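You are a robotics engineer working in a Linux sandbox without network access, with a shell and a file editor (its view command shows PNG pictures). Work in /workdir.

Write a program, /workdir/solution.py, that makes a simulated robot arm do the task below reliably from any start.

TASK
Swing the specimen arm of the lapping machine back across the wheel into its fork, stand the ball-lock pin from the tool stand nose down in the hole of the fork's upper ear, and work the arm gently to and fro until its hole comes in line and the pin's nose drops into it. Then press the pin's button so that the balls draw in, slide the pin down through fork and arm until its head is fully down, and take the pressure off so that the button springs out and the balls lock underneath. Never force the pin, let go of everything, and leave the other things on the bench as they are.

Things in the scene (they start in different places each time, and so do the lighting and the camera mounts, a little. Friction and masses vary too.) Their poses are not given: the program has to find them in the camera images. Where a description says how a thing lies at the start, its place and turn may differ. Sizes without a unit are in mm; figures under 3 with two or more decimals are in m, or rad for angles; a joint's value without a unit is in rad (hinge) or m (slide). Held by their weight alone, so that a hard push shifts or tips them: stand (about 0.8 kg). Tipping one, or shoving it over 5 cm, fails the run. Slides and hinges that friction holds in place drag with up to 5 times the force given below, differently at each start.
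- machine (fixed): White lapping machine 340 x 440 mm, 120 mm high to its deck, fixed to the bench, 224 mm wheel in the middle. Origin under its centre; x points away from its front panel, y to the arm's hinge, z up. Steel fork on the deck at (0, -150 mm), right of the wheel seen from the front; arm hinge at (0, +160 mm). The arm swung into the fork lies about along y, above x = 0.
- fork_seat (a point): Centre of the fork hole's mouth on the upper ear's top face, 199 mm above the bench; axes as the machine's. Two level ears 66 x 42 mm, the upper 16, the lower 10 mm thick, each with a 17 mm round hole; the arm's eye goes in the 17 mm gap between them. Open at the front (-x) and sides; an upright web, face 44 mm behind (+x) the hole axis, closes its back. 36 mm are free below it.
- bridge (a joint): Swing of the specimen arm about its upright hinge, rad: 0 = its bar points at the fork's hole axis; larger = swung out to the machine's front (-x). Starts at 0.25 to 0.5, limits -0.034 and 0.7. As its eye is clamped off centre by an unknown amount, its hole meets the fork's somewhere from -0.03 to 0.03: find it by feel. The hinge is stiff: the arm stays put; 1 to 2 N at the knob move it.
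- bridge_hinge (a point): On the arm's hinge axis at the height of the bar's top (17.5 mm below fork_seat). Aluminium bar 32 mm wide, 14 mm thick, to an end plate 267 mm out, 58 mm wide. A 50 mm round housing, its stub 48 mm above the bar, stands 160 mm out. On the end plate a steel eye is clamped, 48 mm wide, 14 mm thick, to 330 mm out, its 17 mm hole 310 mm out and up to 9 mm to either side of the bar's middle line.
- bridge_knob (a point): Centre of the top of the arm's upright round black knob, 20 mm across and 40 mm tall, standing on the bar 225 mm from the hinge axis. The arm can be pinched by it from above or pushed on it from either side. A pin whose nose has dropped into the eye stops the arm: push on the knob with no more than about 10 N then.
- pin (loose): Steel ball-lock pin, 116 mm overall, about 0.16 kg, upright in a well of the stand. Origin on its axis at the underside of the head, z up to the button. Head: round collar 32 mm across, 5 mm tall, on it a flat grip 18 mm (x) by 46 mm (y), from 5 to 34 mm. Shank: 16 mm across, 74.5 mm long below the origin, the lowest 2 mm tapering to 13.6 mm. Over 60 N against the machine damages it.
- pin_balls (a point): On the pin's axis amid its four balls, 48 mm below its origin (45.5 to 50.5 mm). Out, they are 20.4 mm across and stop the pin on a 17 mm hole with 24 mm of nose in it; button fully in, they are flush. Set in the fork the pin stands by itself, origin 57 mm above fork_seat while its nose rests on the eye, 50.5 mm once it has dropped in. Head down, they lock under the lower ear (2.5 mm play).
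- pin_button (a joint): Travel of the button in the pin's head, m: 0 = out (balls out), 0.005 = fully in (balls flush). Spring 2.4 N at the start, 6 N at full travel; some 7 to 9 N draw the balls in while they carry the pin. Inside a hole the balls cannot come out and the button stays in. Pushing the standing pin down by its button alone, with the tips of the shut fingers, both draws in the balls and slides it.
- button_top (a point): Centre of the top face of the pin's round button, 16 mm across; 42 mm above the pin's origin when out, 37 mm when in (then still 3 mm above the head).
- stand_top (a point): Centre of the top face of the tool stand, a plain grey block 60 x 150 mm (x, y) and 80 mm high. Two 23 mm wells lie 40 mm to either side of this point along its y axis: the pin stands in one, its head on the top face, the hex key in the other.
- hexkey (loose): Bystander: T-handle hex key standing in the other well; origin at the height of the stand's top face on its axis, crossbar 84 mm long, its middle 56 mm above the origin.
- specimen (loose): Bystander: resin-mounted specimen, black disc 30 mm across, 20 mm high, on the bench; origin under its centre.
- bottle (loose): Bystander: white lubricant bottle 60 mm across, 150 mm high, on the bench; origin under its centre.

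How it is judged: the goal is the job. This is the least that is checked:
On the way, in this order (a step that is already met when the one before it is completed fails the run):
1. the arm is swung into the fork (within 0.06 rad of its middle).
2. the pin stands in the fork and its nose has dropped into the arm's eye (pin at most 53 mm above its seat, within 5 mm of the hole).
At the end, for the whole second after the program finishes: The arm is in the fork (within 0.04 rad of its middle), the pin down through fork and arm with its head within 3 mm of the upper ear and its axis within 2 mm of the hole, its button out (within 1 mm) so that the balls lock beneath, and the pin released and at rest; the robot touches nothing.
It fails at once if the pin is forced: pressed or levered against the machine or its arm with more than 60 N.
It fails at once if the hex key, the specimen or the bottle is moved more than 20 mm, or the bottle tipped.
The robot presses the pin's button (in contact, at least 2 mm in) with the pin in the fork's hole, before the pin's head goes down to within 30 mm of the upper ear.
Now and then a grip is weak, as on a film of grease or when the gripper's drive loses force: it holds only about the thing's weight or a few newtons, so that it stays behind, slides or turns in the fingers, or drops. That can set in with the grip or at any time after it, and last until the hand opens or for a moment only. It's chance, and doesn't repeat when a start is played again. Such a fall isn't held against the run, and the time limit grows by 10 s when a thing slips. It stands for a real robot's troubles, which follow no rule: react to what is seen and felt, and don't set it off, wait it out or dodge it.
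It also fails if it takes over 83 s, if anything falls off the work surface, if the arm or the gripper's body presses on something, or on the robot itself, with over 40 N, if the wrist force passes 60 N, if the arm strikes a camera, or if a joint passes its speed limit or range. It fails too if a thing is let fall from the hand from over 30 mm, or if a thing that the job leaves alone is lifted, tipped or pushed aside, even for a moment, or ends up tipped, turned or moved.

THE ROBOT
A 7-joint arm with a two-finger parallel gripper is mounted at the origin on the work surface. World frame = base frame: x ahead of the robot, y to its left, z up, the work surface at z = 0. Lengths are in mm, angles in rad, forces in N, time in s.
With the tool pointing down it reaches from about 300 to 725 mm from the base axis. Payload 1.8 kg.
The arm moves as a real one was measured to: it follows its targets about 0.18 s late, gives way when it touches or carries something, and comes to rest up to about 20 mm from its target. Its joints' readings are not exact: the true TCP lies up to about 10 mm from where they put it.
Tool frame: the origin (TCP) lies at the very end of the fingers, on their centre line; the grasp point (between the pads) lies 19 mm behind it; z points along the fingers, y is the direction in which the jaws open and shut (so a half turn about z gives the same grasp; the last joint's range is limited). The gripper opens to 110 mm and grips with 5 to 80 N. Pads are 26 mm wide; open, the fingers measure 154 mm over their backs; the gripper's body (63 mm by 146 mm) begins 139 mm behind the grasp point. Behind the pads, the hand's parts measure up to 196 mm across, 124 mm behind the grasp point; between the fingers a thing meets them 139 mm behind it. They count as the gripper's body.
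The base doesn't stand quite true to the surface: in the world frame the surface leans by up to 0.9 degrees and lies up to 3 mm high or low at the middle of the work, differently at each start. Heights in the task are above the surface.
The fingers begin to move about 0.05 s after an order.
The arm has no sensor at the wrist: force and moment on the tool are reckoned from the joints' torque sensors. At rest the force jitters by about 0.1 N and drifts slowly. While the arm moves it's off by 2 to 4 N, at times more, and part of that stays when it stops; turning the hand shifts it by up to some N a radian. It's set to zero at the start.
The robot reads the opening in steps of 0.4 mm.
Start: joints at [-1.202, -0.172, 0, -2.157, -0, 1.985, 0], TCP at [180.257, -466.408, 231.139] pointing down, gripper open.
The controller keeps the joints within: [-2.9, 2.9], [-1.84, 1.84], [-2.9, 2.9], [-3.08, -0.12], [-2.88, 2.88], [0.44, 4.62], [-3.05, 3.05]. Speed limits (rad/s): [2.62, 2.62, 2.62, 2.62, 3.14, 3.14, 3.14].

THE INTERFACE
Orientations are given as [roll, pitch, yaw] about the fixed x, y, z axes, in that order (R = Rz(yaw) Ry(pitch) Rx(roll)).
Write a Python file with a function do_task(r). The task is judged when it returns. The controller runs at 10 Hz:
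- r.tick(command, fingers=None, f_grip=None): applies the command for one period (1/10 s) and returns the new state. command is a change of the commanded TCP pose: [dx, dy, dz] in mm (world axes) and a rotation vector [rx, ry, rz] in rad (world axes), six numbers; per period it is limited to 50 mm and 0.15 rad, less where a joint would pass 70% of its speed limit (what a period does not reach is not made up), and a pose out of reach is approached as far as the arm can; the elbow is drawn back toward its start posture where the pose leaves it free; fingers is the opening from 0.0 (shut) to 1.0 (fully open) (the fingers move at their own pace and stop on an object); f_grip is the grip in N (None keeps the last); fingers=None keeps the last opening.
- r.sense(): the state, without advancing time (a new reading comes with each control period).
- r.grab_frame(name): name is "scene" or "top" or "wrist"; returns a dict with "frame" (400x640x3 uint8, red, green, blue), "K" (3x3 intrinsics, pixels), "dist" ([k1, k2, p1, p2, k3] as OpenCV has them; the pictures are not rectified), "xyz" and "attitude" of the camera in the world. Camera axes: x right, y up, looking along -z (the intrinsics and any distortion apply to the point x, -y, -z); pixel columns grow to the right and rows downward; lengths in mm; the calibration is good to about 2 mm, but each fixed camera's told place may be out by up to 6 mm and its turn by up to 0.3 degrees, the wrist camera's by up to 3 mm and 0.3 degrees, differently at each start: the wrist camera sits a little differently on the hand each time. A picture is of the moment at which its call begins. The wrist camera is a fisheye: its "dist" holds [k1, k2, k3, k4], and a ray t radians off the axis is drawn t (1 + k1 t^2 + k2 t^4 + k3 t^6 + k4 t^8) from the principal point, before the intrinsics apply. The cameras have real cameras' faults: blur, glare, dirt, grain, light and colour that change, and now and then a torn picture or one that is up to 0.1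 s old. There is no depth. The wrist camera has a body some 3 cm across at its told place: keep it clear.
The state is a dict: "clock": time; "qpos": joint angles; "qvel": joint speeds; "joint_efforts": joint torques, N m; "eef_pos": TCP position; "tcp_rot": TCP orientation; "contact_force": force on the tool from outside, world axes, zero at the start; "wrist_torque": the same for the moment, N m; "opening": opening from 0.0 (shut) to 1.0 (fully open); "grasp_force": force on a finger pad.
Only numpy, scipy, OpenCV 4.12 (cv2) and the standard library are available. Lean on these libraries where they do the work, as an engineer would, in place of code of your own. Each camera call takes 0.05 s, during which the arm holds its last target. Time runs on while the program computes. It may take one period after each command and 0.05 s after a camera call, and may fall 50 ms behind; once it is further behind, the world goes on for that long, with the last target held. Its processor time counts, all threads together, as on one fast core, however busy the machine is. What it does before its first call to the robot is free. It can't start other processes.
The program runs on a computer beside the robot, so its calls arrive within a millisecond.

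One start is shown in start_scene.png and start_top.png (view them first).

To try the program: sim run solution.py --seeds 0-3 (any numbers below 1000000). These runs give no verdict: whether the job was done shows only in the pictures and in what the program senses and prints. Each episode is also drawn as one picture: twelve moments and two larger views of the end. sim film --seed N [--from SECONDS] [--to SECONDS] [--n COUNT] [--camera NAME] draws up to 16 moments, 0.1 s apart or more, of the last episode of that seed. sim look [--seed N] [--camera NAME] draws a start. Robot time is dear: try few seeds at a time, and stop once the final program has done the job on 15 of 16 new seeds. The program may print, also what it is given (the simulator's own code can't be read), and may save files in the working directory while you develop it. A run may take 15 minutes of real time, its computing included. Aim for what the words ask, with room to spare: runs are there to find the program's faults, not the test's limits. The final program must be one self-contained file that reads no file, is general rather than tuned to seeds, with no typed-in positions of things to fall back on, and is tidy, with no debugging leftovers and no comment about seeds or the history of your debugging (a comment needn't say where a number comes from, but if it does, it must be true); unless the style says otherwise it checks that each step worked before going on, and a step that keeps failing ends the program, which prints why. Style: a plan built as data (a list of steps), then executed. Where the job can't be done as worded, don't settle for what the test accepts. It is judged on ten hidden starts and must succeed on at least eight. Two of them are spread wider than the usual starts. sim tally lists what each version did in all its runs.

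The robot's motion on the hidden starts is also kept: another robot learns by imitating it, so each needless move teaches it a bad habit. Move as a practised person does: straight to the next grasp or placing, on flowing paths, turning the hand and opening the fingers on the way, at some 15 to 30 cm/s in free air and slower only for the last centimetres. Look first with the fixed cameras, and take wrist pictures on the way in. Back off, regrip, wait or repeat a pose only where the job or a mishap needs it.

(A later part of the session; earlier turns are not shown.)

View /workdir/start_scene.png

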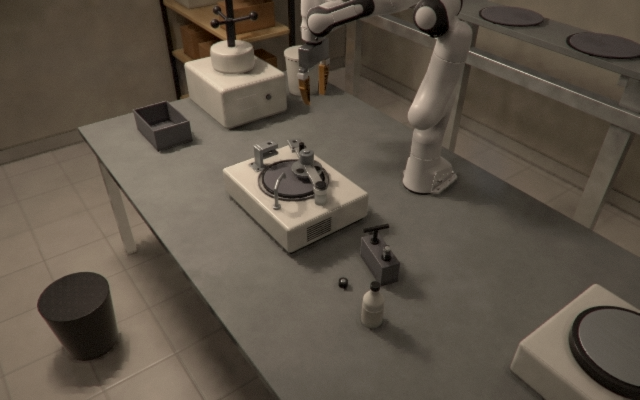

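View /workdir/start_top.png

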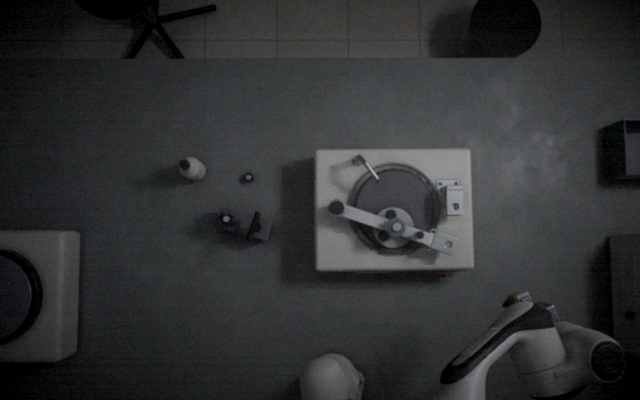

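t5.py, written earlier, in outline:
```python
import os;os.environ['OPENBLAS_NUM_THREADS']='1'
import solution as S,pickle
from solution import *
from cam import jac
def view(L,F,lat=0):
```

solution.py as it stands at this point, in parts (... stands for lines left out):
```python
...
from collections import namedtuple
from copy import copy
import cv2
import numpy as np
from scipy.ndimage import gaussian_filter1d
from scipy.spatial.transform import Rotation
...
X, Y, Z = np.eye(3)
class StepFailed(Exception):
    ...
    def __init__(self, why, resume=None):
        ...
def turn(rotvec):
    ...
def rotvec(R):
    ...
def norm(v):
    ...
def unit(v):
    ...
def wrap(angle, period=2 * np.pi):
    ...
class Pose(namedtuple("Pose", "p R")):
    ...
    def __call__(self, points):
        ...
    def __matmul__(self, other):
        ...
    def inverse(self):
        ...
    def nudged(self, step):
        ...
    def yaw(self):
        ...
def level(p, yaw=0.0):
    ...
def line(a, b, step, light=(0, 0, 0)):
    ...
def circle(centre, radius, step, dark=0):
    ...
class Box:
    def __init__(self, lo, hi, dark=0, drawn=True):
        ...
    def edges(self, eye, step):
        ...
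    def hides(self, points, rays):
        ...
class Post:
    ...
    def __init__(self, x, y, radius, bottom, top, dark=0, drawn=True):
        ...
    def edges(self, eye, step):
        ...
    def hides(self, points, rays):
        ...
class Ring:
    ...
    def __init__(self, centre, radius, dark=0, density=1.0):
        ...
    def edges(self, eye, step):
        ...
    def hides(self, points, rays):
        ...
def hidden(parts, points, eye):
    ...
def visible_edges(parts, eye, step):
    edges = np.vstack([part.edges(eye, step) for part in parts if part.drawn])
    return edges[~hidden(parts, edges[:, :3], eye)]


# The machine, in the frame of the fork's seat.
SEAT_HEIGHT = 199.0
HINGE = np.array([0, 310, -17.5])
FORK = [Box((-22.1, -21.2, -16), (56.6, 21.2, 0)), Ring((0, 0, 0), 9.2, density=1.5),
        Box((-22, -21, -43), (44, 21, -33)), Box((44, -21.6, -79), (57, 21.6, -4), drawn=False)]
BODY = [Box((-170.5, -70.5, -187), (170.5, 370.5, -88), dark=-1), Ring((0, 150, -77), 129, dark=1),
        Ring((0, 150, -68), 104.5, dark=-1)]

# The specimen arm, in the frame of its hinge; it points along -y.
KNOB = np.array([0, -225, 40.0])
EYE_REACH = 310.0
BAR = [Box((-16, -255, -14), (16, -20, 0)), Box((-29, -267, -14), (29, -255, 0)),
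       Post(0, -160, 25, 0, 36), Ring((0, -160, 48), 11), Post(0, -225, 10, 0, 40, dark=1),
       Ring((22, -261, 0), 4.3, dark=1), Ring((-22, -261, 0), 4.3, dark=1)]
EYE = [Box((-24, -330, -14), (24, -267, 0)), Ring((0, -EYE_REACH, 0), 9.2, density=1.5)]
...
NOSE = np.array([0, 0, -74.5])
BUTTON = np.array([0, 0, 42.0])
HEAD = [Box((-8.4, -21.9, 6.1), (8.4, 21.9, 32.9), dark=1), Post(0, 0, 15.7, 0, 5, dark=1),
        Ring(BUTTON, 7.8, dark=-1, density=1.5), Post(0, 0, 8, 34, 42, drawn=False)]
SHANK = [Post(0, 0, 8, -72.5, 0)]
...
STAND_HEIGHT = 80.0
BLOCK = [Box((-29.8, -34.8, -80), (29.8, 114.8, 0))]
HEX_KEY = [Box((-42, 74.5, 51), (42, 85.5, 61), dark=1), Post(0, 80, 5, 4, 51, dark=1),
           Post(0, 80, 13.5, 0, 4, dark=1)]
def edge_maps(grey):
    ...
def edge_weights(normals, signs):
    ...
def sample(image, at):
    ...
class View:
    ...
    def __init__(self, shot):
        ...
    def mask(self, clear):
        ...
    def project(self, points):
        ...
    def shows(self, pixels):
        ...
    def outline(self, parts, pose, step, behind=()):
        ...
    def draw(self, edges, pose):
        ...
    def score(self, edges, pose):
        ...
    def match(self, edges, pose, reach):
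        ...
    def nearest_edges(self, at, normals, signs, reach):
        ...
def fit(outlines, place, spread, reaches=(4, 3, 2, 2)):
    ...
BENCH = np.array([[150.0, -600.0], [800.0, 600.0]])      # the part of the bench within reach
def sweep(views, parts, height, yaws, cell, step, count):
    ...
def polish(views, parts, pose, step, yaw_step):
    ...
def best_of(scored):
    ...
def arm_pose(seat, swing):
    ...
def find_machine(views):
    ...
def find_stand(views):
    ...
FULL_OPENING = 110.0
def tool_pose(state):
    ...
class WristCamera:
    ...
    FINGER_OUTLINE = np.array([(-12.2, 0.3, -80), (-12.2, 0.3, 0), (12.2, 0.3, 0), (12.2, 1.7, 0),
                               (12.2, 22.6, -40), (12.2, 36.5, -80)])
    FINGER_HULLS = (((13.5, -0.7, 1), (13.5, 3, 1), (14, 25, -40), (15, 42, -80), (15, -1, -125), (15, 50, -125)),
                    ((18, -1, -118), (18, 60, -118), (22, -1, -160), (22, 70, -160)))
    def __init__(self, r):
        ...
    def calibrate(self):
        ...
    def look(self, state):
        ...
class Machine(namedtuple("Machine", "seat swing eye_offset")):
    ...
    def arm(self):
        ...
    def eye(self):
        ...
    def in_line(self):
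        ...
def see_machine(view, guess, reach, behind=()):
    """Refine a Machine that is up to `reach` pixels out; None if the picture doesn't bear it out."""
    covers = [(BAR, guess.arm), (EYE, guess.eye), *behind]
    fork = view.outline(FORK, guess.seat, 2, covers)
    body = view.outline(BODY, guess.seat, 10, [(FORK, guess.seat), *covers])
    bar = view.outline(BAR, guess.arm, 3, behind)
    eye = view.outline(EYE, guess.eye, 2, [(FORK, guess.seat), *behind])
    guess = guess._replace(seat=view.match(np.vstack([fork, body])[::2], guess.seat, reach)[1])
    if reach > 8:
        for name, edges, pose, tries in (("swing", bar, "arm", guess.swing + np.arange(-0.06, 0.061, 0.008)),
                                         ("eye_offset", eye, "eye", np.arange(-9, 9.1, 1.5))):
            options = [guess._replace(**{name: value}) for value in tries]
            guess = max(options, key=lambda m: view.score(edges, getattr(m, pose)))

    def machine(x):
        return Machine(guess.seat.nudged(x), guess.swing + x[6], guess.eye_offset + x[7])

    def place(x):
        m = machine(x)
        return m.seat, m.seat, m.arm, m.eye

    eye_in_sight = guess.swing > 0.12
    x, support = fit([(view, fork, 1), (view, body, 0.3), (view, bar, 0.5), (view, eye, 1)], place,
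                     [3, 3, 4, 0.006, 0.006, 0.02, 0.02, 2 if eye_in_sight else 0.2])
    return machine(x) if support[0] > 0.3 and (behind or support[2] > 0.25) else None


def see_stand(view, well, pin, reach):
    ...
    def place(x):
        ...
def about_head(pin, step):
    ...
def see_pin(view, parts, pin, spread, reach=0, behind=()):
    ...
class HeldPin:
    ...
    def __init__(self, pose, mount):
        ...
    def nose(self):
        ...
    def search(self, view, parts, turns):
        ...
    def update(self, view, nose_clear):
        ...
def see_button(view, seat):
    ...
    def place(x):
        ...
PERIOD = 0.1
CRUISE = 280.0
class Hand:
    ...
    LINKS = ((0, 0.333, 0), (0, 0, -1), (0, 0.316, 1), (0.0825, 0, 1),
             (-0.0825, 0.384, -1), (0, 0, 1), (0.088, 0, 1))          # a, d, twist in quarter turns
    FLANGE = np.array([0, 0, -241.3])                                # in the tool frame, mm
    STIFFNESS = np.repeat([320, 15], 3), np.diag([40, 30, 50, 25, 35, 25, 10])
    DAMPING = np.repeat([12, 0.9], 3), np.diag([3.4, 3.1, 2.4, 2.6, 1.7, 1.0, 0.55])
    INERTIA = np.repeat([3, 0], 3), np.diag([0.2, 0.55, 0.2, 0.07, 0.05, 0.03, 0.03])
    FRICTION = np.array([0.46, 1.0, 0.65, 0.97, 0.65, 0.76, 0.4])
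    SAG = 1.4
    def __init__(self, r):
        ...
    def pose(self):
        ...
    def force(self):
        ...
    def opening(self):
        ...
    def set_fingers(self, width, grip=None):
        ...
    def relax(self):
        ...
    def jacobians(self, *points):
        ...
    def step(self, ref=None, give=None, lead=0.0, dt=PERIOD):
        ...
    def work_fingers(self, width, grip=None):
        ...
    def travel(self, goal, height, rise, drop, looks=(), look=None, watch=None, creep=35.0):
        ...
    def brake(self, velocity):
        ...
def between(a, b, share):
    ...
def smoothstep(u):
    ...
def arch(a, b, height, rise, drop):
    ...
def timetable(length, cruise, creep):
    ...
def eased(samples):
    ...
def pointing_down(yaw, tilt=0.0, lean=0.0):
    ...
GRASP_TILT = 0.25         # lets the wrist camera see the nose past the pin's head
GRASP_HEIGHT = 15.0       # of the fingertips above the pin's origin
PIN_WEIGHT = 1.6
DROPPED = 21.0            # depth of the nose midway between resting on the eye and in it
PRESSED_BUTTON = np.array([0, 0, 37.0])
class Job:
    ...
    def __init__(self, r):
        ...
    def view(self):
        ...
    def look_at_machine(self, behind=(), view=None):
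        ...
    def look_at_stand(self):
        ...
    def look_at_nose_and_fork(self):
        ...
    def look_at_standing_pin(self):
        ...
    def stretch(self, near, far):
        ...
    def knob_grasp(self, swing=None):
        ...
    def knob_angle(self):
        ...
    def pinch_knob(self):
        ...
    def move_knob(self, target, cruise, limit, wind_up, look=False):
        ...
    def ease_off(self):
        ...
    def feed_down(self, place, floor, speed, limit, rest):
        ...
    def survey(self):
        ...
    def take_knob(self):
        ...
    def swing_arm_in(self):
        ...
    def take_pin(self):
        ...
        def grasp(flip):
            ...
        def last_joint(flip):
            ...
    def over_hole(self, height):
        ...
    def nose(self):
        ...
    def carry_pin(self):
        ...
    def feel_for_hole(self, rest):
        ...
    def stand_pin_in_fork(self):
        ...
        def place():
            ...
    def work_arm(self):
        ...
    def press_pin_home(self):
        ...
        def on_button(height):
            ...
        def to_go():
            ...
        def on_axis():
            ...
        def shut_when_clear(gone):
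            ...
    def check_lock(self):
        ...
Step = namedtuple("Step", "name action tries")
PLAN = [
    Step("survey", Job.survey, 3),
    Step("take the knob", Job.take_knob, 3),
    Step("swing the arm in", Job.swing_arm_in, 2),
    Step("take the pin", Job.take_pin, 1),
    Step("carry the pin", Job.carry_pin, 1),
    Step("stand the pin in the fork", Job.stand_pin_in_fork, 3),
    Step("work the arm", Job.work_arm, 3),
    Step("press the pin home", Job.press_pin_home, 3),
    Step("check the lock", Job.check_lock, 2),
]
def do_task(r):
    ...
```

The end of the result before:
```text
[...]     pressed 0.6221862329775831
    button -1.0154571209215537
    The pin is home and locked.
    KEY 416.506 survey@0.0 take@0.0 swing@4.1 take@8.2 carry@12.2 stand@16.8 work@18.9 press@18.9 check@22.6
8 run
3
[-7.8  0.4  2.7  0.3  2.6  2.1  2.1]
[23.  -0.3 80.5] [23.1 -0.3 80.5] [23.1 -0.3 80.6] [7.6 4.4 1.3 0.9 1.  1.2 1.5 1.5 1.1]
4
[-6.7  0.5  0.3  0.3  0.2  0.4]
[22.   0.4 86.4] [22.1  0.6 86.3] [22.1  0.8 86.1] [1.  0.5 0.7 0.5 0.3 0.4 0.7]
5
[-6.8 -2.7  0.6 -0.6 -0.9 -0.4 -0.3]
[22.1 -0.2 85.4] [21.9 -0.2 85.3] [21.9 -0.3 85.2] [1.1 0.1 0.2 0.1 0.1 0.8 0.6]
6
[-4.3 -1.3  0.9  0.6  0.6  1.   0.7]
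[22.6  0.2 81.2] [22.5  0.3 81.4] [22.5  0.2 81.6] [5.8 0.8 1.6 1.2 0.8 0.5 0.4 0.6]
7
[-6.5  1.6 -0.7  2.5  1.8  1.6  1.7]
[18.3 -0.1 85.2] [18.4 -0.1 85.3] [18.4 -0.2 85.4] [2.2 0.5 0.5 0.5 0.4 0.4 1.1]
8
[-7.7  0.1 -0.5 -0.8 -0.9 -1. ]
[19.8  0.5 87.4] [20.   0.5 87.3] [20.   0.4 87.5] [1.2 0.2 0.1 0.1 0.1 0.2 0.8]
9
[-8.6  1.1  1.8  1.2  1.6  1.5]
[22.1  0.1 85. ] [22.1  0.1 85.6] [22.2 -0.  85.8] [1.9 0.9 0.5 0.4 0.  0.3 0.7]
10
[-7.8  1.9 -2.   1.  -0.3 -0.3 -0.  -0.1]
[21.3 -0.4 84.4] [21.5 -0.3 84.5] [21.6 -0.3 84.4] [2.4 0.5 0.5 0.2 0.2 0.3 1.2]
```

```bash
cd /workdir; python3 show.py t 10 5.3 8.2; python3 show.py t 6 14.3 17.2 2;python3 show.py t 7 19.3 25.4 2;  python3 show.py t 5 16.3 20.2; python3 show.py f 3 12 30 | grep mach; python3 show.py f 7 13 32|grep mach
```

View /workdir/o.png

```text
5.34 swing [ 640.3 -238.6  202.2] c [16.5 -2.3  8.9] e [-1.1 -2.2  1. ] F [-2.8  2.5 -1.1] 17.5 25
5.44 swing [ 642.3 -238.9  202.1] c [15.2 -2.4  8.9] e [-1.  -2.2  1.1] F [-2.3  2.9 -0.8] 17.5 25
5.59 swing [ 644.3 -239.1  202.1] c [14.4 -2.6  8.9] e [-0.7 -2.3  1.1] F [-3.7  2.9 -0.6] 17.5 25
5.69 swing [ 645.2 -239.2  202.1] c [13.6 -2.9  8.9] e [-1.  -2.4  1.1] F [-4.4  2.6 -0.4] 17.5 25
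5.79 swing [ 645.9 -239.3  202.1] c [13.4 -3.1  9.1] e [-0.5 -2.4  1.1] F [-4.5  2.4 -0.4] 17.5 25
5.89 swing [ 646.4 -239.3  202.1] c [13.3 -3.4  9.4] e [-0.  -2.5  1.1] F [-3.9  2.8 -1.4] 17.5 25
5.99 swing [ 647.  -239.4  202.1] c [13.3 -3.7  9.6] e [ 0.2 -2.6  1.2] F [-3.3  3.  -1.4] 17.5 25
6.09 swing [ 647.4 -239.4  202.1] c [13.6 -4.1  9.8] e [ 0.4 -2.6  1.2] F [-3.2  3.  -1.9] 17.5 25
6.19 swing [ 647.7 -239.4  202.1] c [14.  -4.4 10. ] e [ 0.5 -2.6  1.2] F [-3.2  2.9 -1.8] 17.5 25
6.29 swing [ 648.1 -239.5  202.1] c [ 0.1 -0.4  8.3] e [0. 0. 0.] F [-2.9  3.2 -1.2] 17.5 25
6.39 swing [ 648.  -239.4  202. ] c [-1.5  0.1  6.5] e [-0.4  0.   0. ] F [-3.5  3.6 -0.1] 17.5 25
6.54 swing [ 647.9 -239.4  202. ] c [-10.2   1.3   4.5] e [0. 0. 0.] F [-1.3  2.8  0.6] 17.5 25
6.64 swing [ 647.6 -239.4  201.9] c [-9.2  1.2  4.2] e [ 0.1 -0.   0.1] F [ 1.7  2.2 -0.2] 17.5 25
6.74 swing [ 647.4 -239.4  201.9] c [-9.4  1.3  4.2] e [-0.1  0.   0.1] F [1.7 2.  0. ] 17.5 25
6.84 swing [ 647.4 -239.4  201.9] c [-10.1   1.4   4.1] e [-0.5  0.1  0.1] F [ 1.7  2.  -0.1] 17.5 25
6.94 swing [ 647.3 -239.4  201.9] c [-10.8   1.5   3.9] e [-1.   0.1  0.1] F [1.9 2.1 0. ] 17.5 25
7.04 swing [ 647.  -239.4  201.9] c [-11.5   1.5   3.7] e [-1.3  0.2  0.1] F [ 1.9  2.  -0.1] 17.5 25
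7.14 swing [ 646.6 -239.3  201.9] c [-12.1   1.6   3.5] e [-1.4  0.2  0.1] F [ 2.4  1.5 -0. ] 17.5 25
7.24 swing [ 646.2 -239.3  202. ] c [ 0.6 -0.2  8. ] e [0. 0. 0.] F [ 2.   2.1 -0.8] 17.5 25
7.34 swing [ 646.2 -239.2  202. ] c [ 7.3 -2.4  7.9] e [ 0.4 -0.  -0. ] F [ 1.2  1.2 -0.4] 17.5 25
7.49 swing [ 646.3 -239.3  202.1] c [13.6 -1.7  7.8] e [0. 0. 0.] F [ 0.   1.8 -1.3] 17.5 25
7.59 swing [ 646.5 -239.3  202.1] c [12.8 -1.5  8. ] e [-0.   0.1 -0.1] F [-3.4  2.3 -1. ] 17.5 25
7.69 swing [ 646.7 -239.3  202.1] c [13.  -1.5  8.1] e [ 0.3  0.  -0.1] F [-3.1  2.  -0.7] 17.5 25
7.79 swing [ 647.3 -239.4  202.1] c [13.3 -1.4  8.2] e [ 0.6 -0.  -0.1] F [-2.8  2.1 -1.1] 17.5 25
7.89 swing [ 647.8 -239.4  202.1] c [ 0.2 -0.2  7.4] e [0. 0. 0.] F [-2.7  1.7 -0.5] 17.5 25
7.99 swing [ 647.7 -239.5  202. ] c [-4.1  1.2  6.8] e [-0.5  0.   0. ] F [-2.9  2.4  0.7] 17.5 25
8.14 swing [ 647.6 -239.6  202.1] c [-1.2  0.4  7.6] e [-0.5  0.1  0.1] F [-0.6  1.  -0.1] 26.6 0
14.32 carry [ 579.7 -248.3  298.9] c [-1.5  1.2  4.7] e [-0.6  0.7 -2. ] F [ 1.2 -1.3 -0.9] 15.8 50
14.52 carry [ 579.6 -248.   295.9] c [-0.4  2.7  9.4] e [0.6 1.9 0.7] F [ 0.9 -1.6 -0.9] 15.8 50
14.72 stand [ 579.9 -246.3  297.4] c [-0.8  0.9  7.4] e [-0.1  1.   0.2] F [ 1.1 -2.  -0.7] 15.8 50
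14.92 stand [ 579.2 -245.9  297.3] c [-1.8 -0.3  0.2] e [-0.  -0.2 -1.4] F [ 1.2 -1.8 -0.2] 15.8 50
15.12 stand [ 578.4 -246.4  291.5] c [ 0.3 -0.5  0.4] e [ 0.8  0.1 -2. ] F [ 1.5 -2.1 -0.7] 15.8 50
15.32 stand [ 579.5 -246.6  287.6] c [ 3.6 -2.7 -5.4] e [ 1.4  0.3 -1.3] F [ 1.  -2.3  3.5] 15.8 50
15.57 stand [ 580.9 -246.8  287.4] c [-1.4  8.   0.1] e [0. 0. 0.] F [ 1.2 -1.6  4.4] 15.8 50
15.77 stand [ 580.4 -245.9  287.7] c [-2.2  1.5  2.5] e [-0.8  1.  -3.3] F [ 1.5 -1.  -0.5] 15.8 50
15.97 stand [ 580.6 -244.2  286.5] c [-3.1  0.   3.4] e [-0.9 -0.1 -5. ] F [ 3.  -2.3 -0.6] 15.8 50
16.17 stand [ 580.6 -244.2  286.4] c [-4.6 -1.3  3.1] e [-1.2 -0.5 -4.9] F [ 3.  -2.1 -0.3] 15.8 50
16.37 stand [ 580.5 -244.6  286.4] c [-1.1 -2.1  4.7] e [-1.6 -0.3 -4.9] F [ 2.5 -1.9 -0.4] 15.8 50
16.57 stand [ 581.3 -245.   285.6] c [-0.1 -2.1  5.4] e [-1.6 -0.6 -4.7] F [ 2.5 -1.5 -1.2] 15.8 50
16.77 stand [ 581.4 -244.6  284.7] c [ 1.  -3.6 -3.3] e [-1.  -0.7 -3.4] F [ 3.5 -2.6 -1.2] 15.8 50
16.97 stand [ 581.6 -244.4  280.9] c [ 0.6 -3.6 -5. ] e [-0.4 -0.2 -3.7] F [ 2.6 -1.5 -0.9] 15.8 50
17.17 stand [ 582.  -244.3  273.7] c [ 1.2 -3.5 -3.9] e [-0.3 -0.1 -2.6] F [ 1.7 -1.  -0.7] 15.8 50
19.43 work  [ 561.9 -262.2  278.9] c [ -0.5   0.3 -17.2] e [-1.5 -0.6 -0.9] F [-0.1 -0.9 -0.3] 42.0 0
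19.62 work  [ 561.4 -260.5  260.4] c [  0.9  -2.6 -18.8] e [-1.4  0.3 -0.1] F [-1.   0.1  0.3] 42.0 0
19.82 work  [ 560.9 -260.7  241.7] c [  2.9   0.2 -19.6] e [-0.2  1.6 -1.3] F [-0.  -0.8 -0.2] 42.0 0
20.02 work  [ 561.8 -259.3  222. ] c [  1.9  -1.9 -13.7] e [-0.7  1.2 -0.9] F [-0.1 -1.3  0.7] 42.0 0
20.23 work  [ 561.9 -258.6  207.2] c [ 1.2 -4.  -7.2] e [-1.5 -0.5  0.8] F [1.  0.2 0.2] 42.0 0
20.43 work  [ 560.8 -259.8  199.8] c [ 4.6  2.  -1.2] e [-0.8  0.1  0.8] F [-0.1 -1.1  0.4] 42.0 0
20.62 work  [ 560.7 -259.3  198.6] c [3.  4.3 1.3] e [-0.   0.6  0.2] F [ 0.2 -1.   1.1] 32.9 0
20.82 work  [ 559.9 -259.1  198.5] c [5.5 2.7 0.3] e [ 0.7 -0.  -0.1] F [-0.5 -0.5  2.1] 17.2 25
21.02 work  [ 559.5 -259.1  198.5] c [-8.2  6.6  2.6] e [-0.1  0.   0. ] F [ 2.2 -0.8  0.5] 17.2 25
21.23 work  [ 558.9 -259.   198.4] c [-9.   6.7  2.2] e [-1.   0.1  0. ] F [ 2.1 -2.2  1. ] 17.2 25
21.43 work  [ 558.5 -258.9  198.4] c [-10.9   7.    1.8] e [-1.8  0.3  0. ] F [ 2.7 -1.8  1. ] 17.2 25
21.62 work  [ 558.  -258.9  198.4] c [-13.1   7.3   1.2] e [-2.6  0.5  0. ] F [ 2.9 -1.3  0.8] 17.2 25
21.82 work  [ 557.7 -258.9  198.4] c [-15.6   7.7   0.7] e [-2.8  0.5  0. ] F [ 4.8 -1.6  0.5] 17.2 25
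22.02 work  [ 557.6 -258.9  198.4] c [-18.5   8.2   0. ] e [-3.5  0.6  0. ] F [ 5.9 -1.6  0.2] 17.2 25
22.23 work  [ 557.5 -258.9  198.3] c [-21.6   8.7  -0.6] e [-4.2  0.8  0. ] F [ 6.8 -1.6  0. ] 17.2 25
22.43 work  [ 557.9 -258.8  198.5] c [1.  4.3 4.3] e [-0.1 -0.  -0. ] F [ 2.1 -2.5 -0.3] 17.2 25
22.62 work  [ 558.5 -258.9  198.6] c [10.6 -1.1  6.2] e [ 0.1 -0.  -0. ] F [-2.5 -0.3  0.2] 17.2 25
22.82 work  [ 559.5 -259.1  198.6] c [11.9  0.7  6.3] e [ 0.3 -0.  -0.1] F [-2.5  0.2 -0.4] 17.2 25
23.02 work  [ 560.  -259.1  198.6] c [13.  -0.4  6.8] e [ 1.8 -0.2 -0.1] F [-3.8 -0.8 -0. ] 17.2 25
23.23 work  [ 560.1 -259.1  198.7] c [17.   2.3  7.3] e [ 2.5 -0.3 -0.1] F [-3.8  0.  -0.3] 17.2 25
23.43 work  [ 560.2 -259.1  198.7] c [19.7  1.9  7.9] e [ 3.2 -0.4 -0.1] F [-5.6 -0.4 -0.6] 17.2 25
23.62 work  [ 560.3 -259.1  198.7] c [21.5 -0.9  8.4] e [ 3.9 -0.5 -0.1] F [-6.4 -0.4 -1.3] 17.2 25
23.82 work  [ 560.4 -259.1  198.7] c [25.9  1.5  9.1] e [ 4.6 -0.5 -0.1] F [-6.8  0.4 -1.1] 17.2 25
24.02 work  [ 560.  -259.2  198.6] c [2.  3.4 4.5] e [ 0. -0.  0.] F [-2.9  0.4 -0.9] 17.2 25
24.23 work  [ 559.6 -259.1  198.5] c [-6.7  6.4  2.5] e [-0.1  0.   0. ] F [ 1.9 -1.1 -2. ] 17.2 25
24.43 work  [ 559.5 -259.1  198.5] c [-7.5  6.5  2.4] e [-0.5  0.   0.1] F [ 1.7 -1.1 -1.4] 17.2 25
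24.62 work  [ 559.4 -259.1  198.5] c [-9.2  6.7  2.1] e [-1.3  0.2  0.1] F [ 2.1 -1.2 -1.1] 17.2 25
24.82 work  [ 559.1 -259.1  198.5] c [-11.4   7.    1.6] e [-2.   0.3  0.1] F [ 2.5 -1.2 -0.5] 17.2 25
25.02 work  [ 558.4 -259.   198.5] c [1.4 2.  4.3] e [0. 0. 0.] F [ 3.4 -1.9 -0.4] 17.2 25
25.23 work  [ 558.7 -259.   198.7] c [5.3 0.1 3.1] e [ 0.2 -0.1 -0.1] F [ 0.6 -1.5  0.6] 26.3 0
16.32 stand [ 587.8 -302.   260.6] c [-2. -0.  4.] e [-0.2 -0.  -0.1] F [ 1.9 -2.5  0.1] 24.2 0
16.42 stand [ 587.8 -301.9  260.9] c [-2.5 -0.2  3.9] e [-0.2 -0.7 -0.3] F [ 1.9 -2.6  0. ] 36.4 0
16.52 press [ 587.6 -302.1  260.8] c [ 1.9 -0.4  6.5] e [0. 0. 0.] F [ 2.5 -3.   0.1] 37.8 0
16.62 press [ 587.3 -302.4  260.8] c [ 4.7  0.3 11.4] e [0.2 0.2 0.2] F [ 2.3 -2.2 -0.4] 37.8 0
16.72 press [ 587.3 -301.9  263. ] c [10.1  0.5 18.4] e [0.5 0.5 0.8] F [ 1.4 -2.2 -1. ] 37.8 0
16.82 press [ 586.7 -301.   268.4] c [12.6 -1.8 21.1] e [ 0.6 -0.   1.2] F [-0.3 -3.2  0.3] 37.8 0
16.97 press [ 587.3 -298.7  282.4] c [ 7.2 -5.8 15.8] e [ 1.2 -0.9  1. ] F [ 2.9 -1.6  0.2] 37.8 0
17.07 press [ 586.9 -297.6  290.2] c [ 2.8 -7.7  8.3] e [ 0.7 -3.1 -3.7] F [ 1.4 -1.7 -0.6] 37.8 0
17.17 press [ 586.6 -297.5  295.4] c [ 3.2 -6.6  6.1] e [ 1.4 -4.2 -3.1] F [ 3.7 -0.2  1. ] 37.8 0
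17.27 press [ 588.5 -298.9  296.8] c [ 2.2 -5.   5. ] e [ 2.2 -4.  -2.5] F [ 3.9 -0.4 -0.5] 29.1 0
17.37 press [ 590.1 -301.2  296.7] c [-6.5  2.2  5.7] e [ 0.9 -2.5 -0.6] F [ 3.2 -1.1  0. ] 4.6 0
17.47 press [ 590.  -301.7  296.5] c [-3.8  1.8  6.2] e [-0.3 -0.1  0.9] F [ 2.3 -1.1 -1. ] 0.7 0
17.57 press [ 590.  -301.7  297.4] c [-0.3  4.2 -0. ] e [0. 0. 0.] F [ 2.6 -1.4 -0.9] 0.4 0
17.67 press [ 589.7 -301.6  297.1] c [ 0.8  3.8 -4. ] e [-0.  0. -1.] F [ 2.4 -1.  -0.3] 0.4 0
17.77 press [ 589.1 -301.7  294.6] c [ 1.   4.3 -6.6] e [ 0.3  0.2 -2.1] F [ 2.7 -1.5 -0.4] 0.4 0
17.87 press [ 588.8 -302.   290.4] c [ 2.1  5.5 -6.8] e [ 0.9  0.4 -2.2] F [ 2.6 -1.7  1. ] 0.4 1
17.97 press [ 590.1 -302.7  287.7] c [ 1.7  7.4 -8.7] e [ 1.2  0.7 -2. ] F [ 2.8 -1.   4.1] 0.4 2
18.07 press [ 591.5 -302.8  286.4] c [ -0.6   8.4 -12.5] e [-0.1  1.5 -4. ] F [ 2.9 -2.3  5.2] 0.4 3
18.17 press [ 591.7 -301.4  283.8] c [ -4.8   2.5 -14.8] e [-1.5  1.5 -7.7] F [ 2.1 -1.8  1.6] 0.4 0
18.27 press [ 589.5 -299.6  275.8] c [ -4.2  -1.8 -11.9] e [ -1.7   0.2 -10. ] F [ 3.2 -1.5  0.4] 0.4 0
18.37 press [ 587.4 -299.1  268. ] c [-0.6 -3.1 -9. ] e [ 0.5 -1.6 -7. ] F [ 2.7 -0.8  0.8] 0.4 0
18.47 press [ 586.9 -299.9  262.1] c [ 2.9 -1.4 -9. ] e [ 2.5 -2.1 -4.2] F [ 3.  -0.7  0. ] 0.4 0
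18.57 press [ 587.4 -301.4  256.3] c [ 1.3 -1.  -8. ] e [ 2.9 -1.4 -3.3] F [ 2.5 -1.4  1.3] 0.4 0
18.67 press [ 588.  -302.   250.7] c [-0.5 -0.1 -6.7] e [ 2.1 -0.1 -2.6] F [ 1.7 -1.7  0.7] 0.4 0
18.77 press [ 588.1 -302.1  245.3] c [ 2.1  0.7 -8. ] e [ 1.2  0.4 -1.9] F [ 3.2 -2.3  0.6] 0.4 0
18.87 press [ 588.2 -302.   240.2] c [  6.    0.7 -10.7] e [ 0.8  0.5 -1.6] F [ 3.1 -1.8  2.2] 0.4 1
18.97 press [ 588.6 -302.   236.8] c [  5.2  -0.1 -12.3] e [ 0.6  0.3 -1.4] F [ 1.5 -1.5  5.4] 0.4 2
19.07 press [ 588.7 -302.1  234.7] c [  5.5   2.1 -15.2] e [ 0.1  0.2 -3. ] F [ 0.6 -1.4  6.9] 0.4 3
19.17 press [ 588.9 -302.1  233. ] c [  4.4   2.2 -18.5] e [-0.   0.4 -5.9] F [-0.4 -0.7 10.8] 0.4 5
19.27 press [ 588.8 -302.2  232.7] c [  1.   -2.1 -23.2] e [-0.2  0.4 -9.2] F [-0.5 -0.3 12.6] 0.4 6
19.37 press [ 588.8 -302.2  232.4] c [-1.4  0.8 10.9] e [0. 0. 0.] F [ 0.3 -0.  13.9] 0.4 7
19.47 press [ 588.9 -302.4  235.2] c [-1.9  0.6 13.8] e [0.  0.1 0.4] F [ 1.9 -2.   4.7] 0.4 3
19.57 press [ 588.8 -302.5  241.1] c [-1.3  0.2 16.7] e [-0.1  0.2 -1.7] F [ 3.1 -1.7  1.5] 0.4 0
19.67 press [ 589.  -303.   245.9] c [ 1.6 -1.2 18.3] e [ 0.   0.3 -5. ] F [ 3.9 -1.8 -0.1] 0.4 0
19.77 press [ 588.3 -302.9  252. ] c [-1.   0.9 23.7] e [-0.1  0.8 -4. ] F [ 3.4 -0.8 -0.2] 9.5 0
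19.87 press [ 587.8 -302.6  260.2] c [-0.4  1.2 22. ] e [ 0.5  0.7 -1.5] F [ 2.  -1.9 -0.5] 36.4 0
19.97 press [ 587.7 -302.4  269. ] c [ 2.7 -0.6 12.6] e [ 1.1  0.4 -0.4] F [ 2.6 -1.9 -0.3] 41.3 0
20.07 press [ 588.1 -302.3  275.9] c [ 3.2 -1.   4.1] e [ 1.1  0.2 -1.1] F [ 2.  -1.1 -0. ] 42.0 0
20.17 press [ 588.6 -302.3  279.2] c [ 2.5 -0.9  0.6] e [ 0.7  0.1 -2.4] F [ 2.5 -0.6  0.5] 42.0 0
13.09 see_machine [ 497.8 -235.9  199.8] [-29.   -6.8] [79 46 51 46] miss 2.66 off 1.52
13.44 see_machine [ 499.4 -245.5  198.4] [-31.8  -5.3] [67 38 57 63] miss 0.33 off 1.43
13.79 see_machine [ 499.  -233.1  195.9] [-24.8  -1.4] [57 55 43 62] miss 2.55 off 1.44
14.04 see_machine [ 499.4 -232.6  193.8] [-22.8  -0.1] [67 46 58 53] miss 2.09 off 1.45
15.29 see_machine [ 499.5 -232.1  194.1] [-20.    2.9] [66 60 71 77] miss 2.07 off 1.45
14.38 see_machine [ 554.5 -346.6  199.2] [-16.3 -11.3] [75 67 46 45] miss 2.51 off 9.06
14.72 see_machine [ 555.7 -345.6  198.7] [-16.8 -12.6] [77 68 49 68] miss 1.84 off 9.09
15.07 see_machine [ 557.2 -344.1  195.4] [-17.1 -17.8] [51 53 54 60] miss 1.58 off 9.10
15.32 see_machine [ 556.9 -344.2  196.2] [-17.6 -18. ] [45 51 57 50] miss 1.71 off 9.10
```

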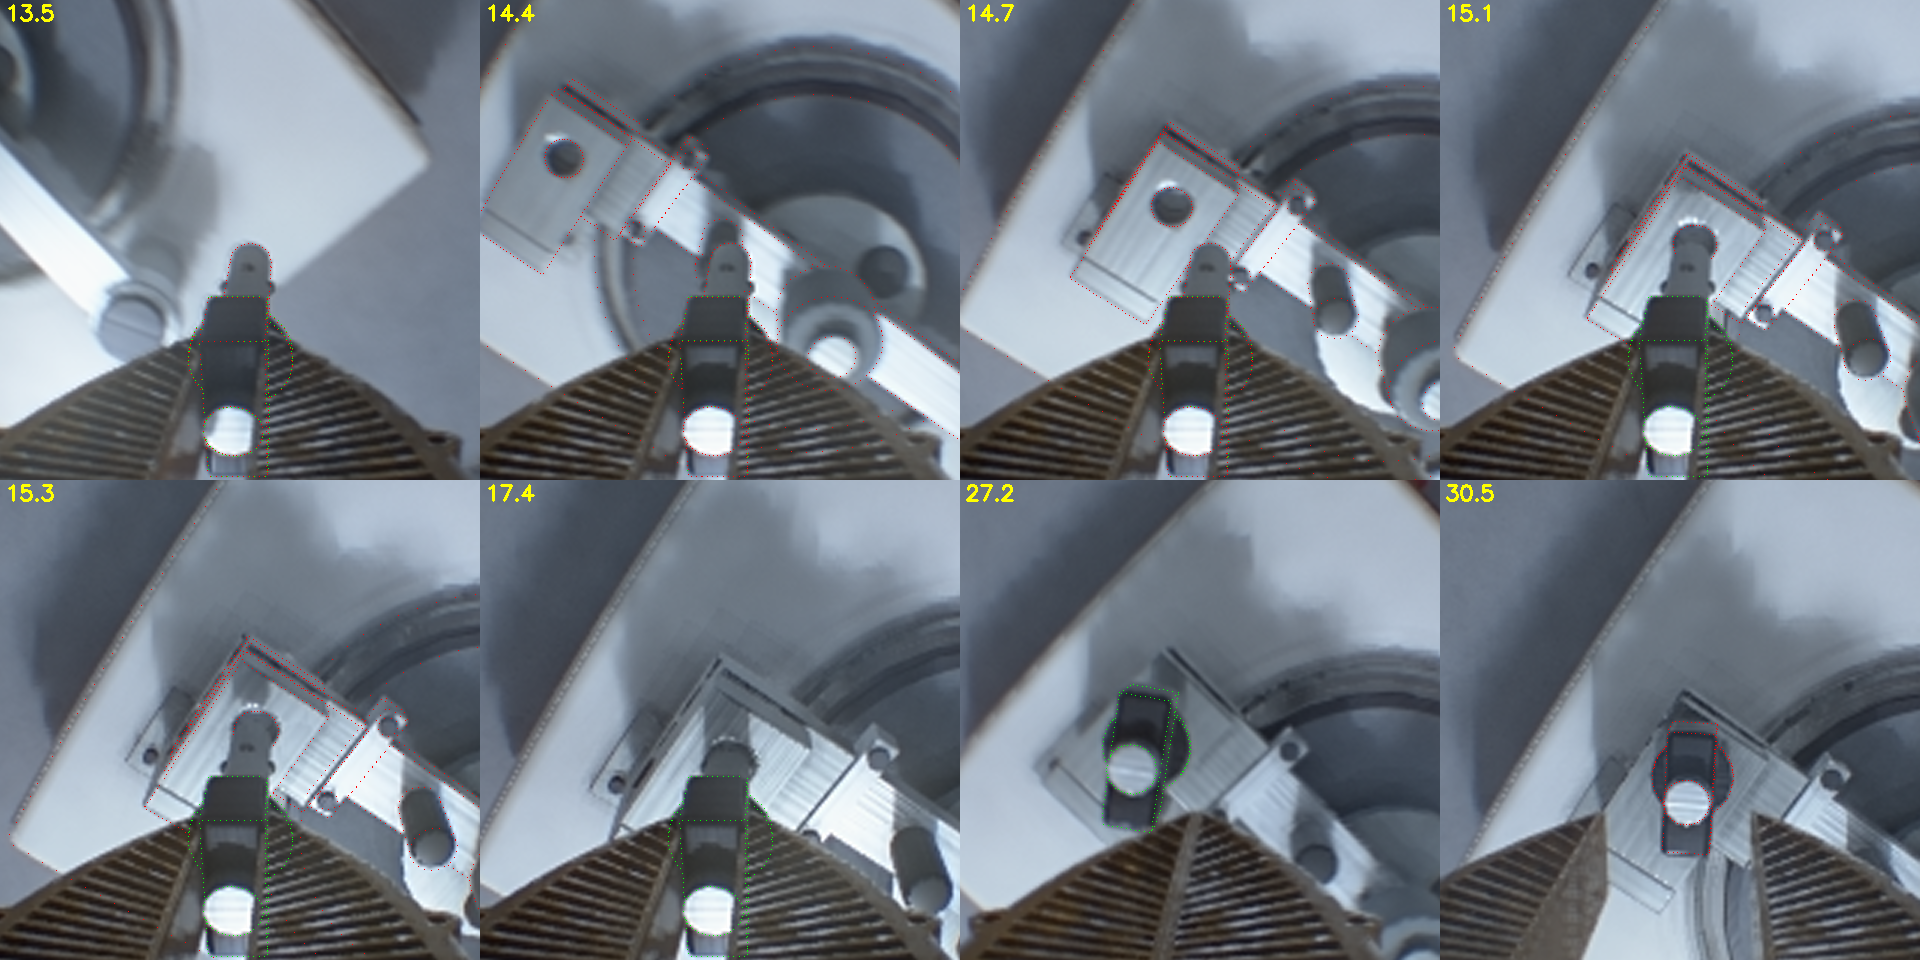

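```bash
cd /workdir; mkdir -p d/c; for i in 3 4 5 6 7 8 9 10; do cp d/r$i.pkl d/c/; done; cat > t7.py <<'E'
from t5 import *
src=open('solution.py').read()
LC={i:pickle.load(open('d/c/r%d.pkl'%i,'rb')) for i in range(3,11)}
def truth(L):
    P=[t[0] for t in L['ticks'] if t[4][:5]=='press'];s=min(P,key=lambda s:s['eef_pos'][2]+1e3*(s['grasp_force']<4));t=tool_pose(s)
    z=t(10*X if t.R[2,0]<0 else 0*X)[2]-37+1.2
    held=Pose(*fits(L,'update')[-1]['P'][0]);N=np.array([tool_pose(t[0])(held(NOSE)) for t in L['ticks'] if t[4][:5]=='stand']);k=(N[:,2]<z-4)&(N[:,2]>z-15)
    return np.r_[N[k].mean(0)[:2],z],z-N[:,2].min()
print([round(truth(L)[1],1) for L in LC.values()])
def mach(S,F):
    s,_,a,e=[Pose(*q) for q in F['P']];return S['Machine'](S['Pose'](*s),-(s.inverse()@a).yaw,(a.inverse()@e).p[0])
def run(subs):
    s=src
    for a,b in subs:assert a in s,a;s=s.replace(a,b)
    S={};exec(s,S);E=[]
    for i,L in LC.items():
        T=truth(L)[0];ms=fits(L,'see_machine');f0=fits(L,'see_stand')[0]['frame'];early=[f for f in ms if f['frame']<f0];m=mach(S,early[-1]);held=Pose(*fits(L,'update')[-1]['P'][0]);e=[]
        for k,F in enumerate([early[-1]]*2+[f for f in ms if f['frame']>f0][:4]):
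            v,t=view(L,F,.005);m=S['see_machine'](v,m,18 if k==2 else 8,[(HEAD+SHANK,t@held)] if k>1 else ()) or m
            d=v.pose.p-m.seat.p;p=m.seat.p+d/d[2]*(T[2]-m.seat.p[2]);e.append(np.r_[(p-T)[:2],m.seat.p[2]-T[2]])
        E.append(e[1:])
    E=np.array(E);print(subs);np.set_printoptions(precision=1);print(' z mean',E[...,2].mean(0),'sd',E[...,2].std(0),'last z',E[:,-1,2],'\n  xy',E[:,-1,0],E[:,-1,1]);return E
print(run([])[...,2])
b=("(view, body, 0.3)","(view, body, 1.0)");lo=("(44, 21, -33))","(44, 21, -33), drawn=False)");bb=("Box((-170.5, -70.5, -187)","Box((-170.5, -70.5, -88.5)");zz=("[3, 3, 4, 0.006, 0.006,","[3, 3, 1 if behind else 4, 0.002 if behind else .006, 0.002 if behind else .006,");rr=("2 if eye_in_sight else 0.2])","2 if eye_in_sight else 0.2],(6,4,3,2,2))")
for v in([b],[b,lo],[b,bb],[b,zz],[b,zz,rr],[b,zz,bb]):run(v)
E
python3 t7.py
```

```text
[np.float64(28.4), np.float64(27.1), np.float64(24.1), np.float64(25.9), np.float64(25.4), np.float64(22.5), np.float64(25.8), np.float64(25.2)]
[]
 z mean [ 1.1 -0.3 -0.6 -1.9 -2.5] sd [1.4 1.7 1.6 2.3 2.8] last z [-5.6 -4.   1.9  1.9 -4.2 -1.4 -5.  -3.3] 
  xy [-1.  -0.7  0.3 -2.2 -1.7 -0.4  0.1 -1.4] [-1.9 -1.3 -0.2 -0.6  0.5  0.4 -1.5  0.1]
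[[ 2.   1.6 -0.3 -4.  -5.6]
 [-1.2 -1.1 -1.3 -3.4 -4. ]
 [ 3.3  1.9  0.5  1.7  1.9]
 [ 0.9 -0.7  0.8  1.8  1.9]
 [-0.8 -1.1 -1.3 -3.2 -4.2]
 [ 1.4  1.4  1.6 -2.4 -1.4]
 [ 1.1 -3.4 -3.7 -4.5 -5. ]
 [ 1.9 -1.  -1.1 -1.  -3.3]]
[('(view, body, 0.3)', '(view, body, 1.0)')]
 z mean [-0.3 -1.5 -2.  -2.5 -2.9] sd [0.9 1.7 2.8 2.3 2.6] last z [-6.7 -5.2  1.3 -1.4 -0.6 -1.6 -5.9 -3.1] 
  xy [-1.  -0.4  0.6  0.2 -0.7 -0.4  0.1 -1.3] [-1.9 -1.3 -0.2 -0.9  0.   0.5 -1.4  0.1]
[('(view, body, 0.3)', '(view, body, 1.0)'), ('(44, 21, -33))', '(44, 21, -33), drawn=False)')]
 z mean [-0.3 -1.4 -1.9 -2.4 -2.8] sd [0.9 1.5 3.  2.5 2.8] last z [-6.8 -5.2  1.6 -1.3 -0.4 -1.4 -6.  -3.1] 
  xy [-1.3 -0.5  0.6  0.2 -1.3 -0.3  0.2 -1.4] [-1.8 -1.2 -0.3 -1.  -0.2  0.6 -1.3  0.1]
[('(view, body, 0.3)', '(view, body, 1.0)'), ('Box((-170.5, -70.5, -187)', 'Box((-170.5, -70.5, -88.5)')]
 z mean [-0.3 -1.5 -2.2 -2.8 -3.4] sd [0.9 1.7 3.  2.5 3. ] last z [-8.5 -5.2  1.3 -2.8 -0.6 -1.6 -6.7 -3.1] 
  xy [-1.2 -0.5  0.6  0.  -0.7 -0.4  0.1 -1.3] [-1.9 -1.3 -0.2 -0.8  0.   0.5 -1.4  0.1]
[('(view, body, 0.3)', '(view, body, 1.0)'), ('[3, 3, 4, 0.006, 0.006,', '[3, 3, 1 if behind else 4, 0.002 if behind else .006, 0.002 if behind else .006,')]
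 z mean [-0.3 -0.6 -0.6 -1.1 -1.5] sd [0.9 1.  1.  1.3 1.6] last z [-2.2 -3.3  1.7 -0.5 -0.5 -1.7 -3.  -2.8] 
  xy [-1.  -0.9  0.5 -0.5 -0.9 -0.3 -0.4 -1.2] [-1.7 -1.3 -0.1 -1.  -0.2  0.6 -1.4  0. ]
[('(view, body, 0.3)', '(view, body, 1.0)'), ('[3, 3, 4, 0.006, 0.006,', '[3, 3, 1 if behind else 4, 0.002 if behind else .006, 0.002 if behind else .006,'), ('2 if eye_in_sight else 0.2])', '2 if eye_in_sight else 0.2],(6,4,3,2,2))')]
 z mean [-0.2 -0.6 -0.6 -1.1 -1.5] sd [0.9 1.  1.  1.3 1.6] last z [-2.3 -3.3  1.7 -0.4 -0.5 -1.7 -3.  -2.6] 
  xy [-1.  -0.9  0.5 -0.5 -0.9 -0.3 -0.4 -1.4] [-1.7 -1.3 -0.1 -0.9 -0.2  0.6 -1.4  0. ]
[('(view, body, 0.3)', '(view, body, 1.0)'), ('[3, 3, 4, 0.006, 0.006,', '[3, 3, 1 if behind else 4, 0.002 if behind else .006, 0.002 if behind else .006,'), ('Box((-170.5, -70.5, -187)', 'Box((-170.5, -70.5, -88.5)')]
 z mean [-0.3 -0.6 -0.7 -1.5 -2. ] sd [0.9 1.  1.2 1.4 1.8] last z [-2.  -3.4  1.7 -2.8 -0.5 -1.7 -4.7 -2.8] 
  xy [-1.  -0.9  0.5 -2.4 -0.9 -0.3 -0.5 -1.2] [-1.7 -1.3 -0.1 -0.6 -0.2  0.6 -1.4  0. ]
```

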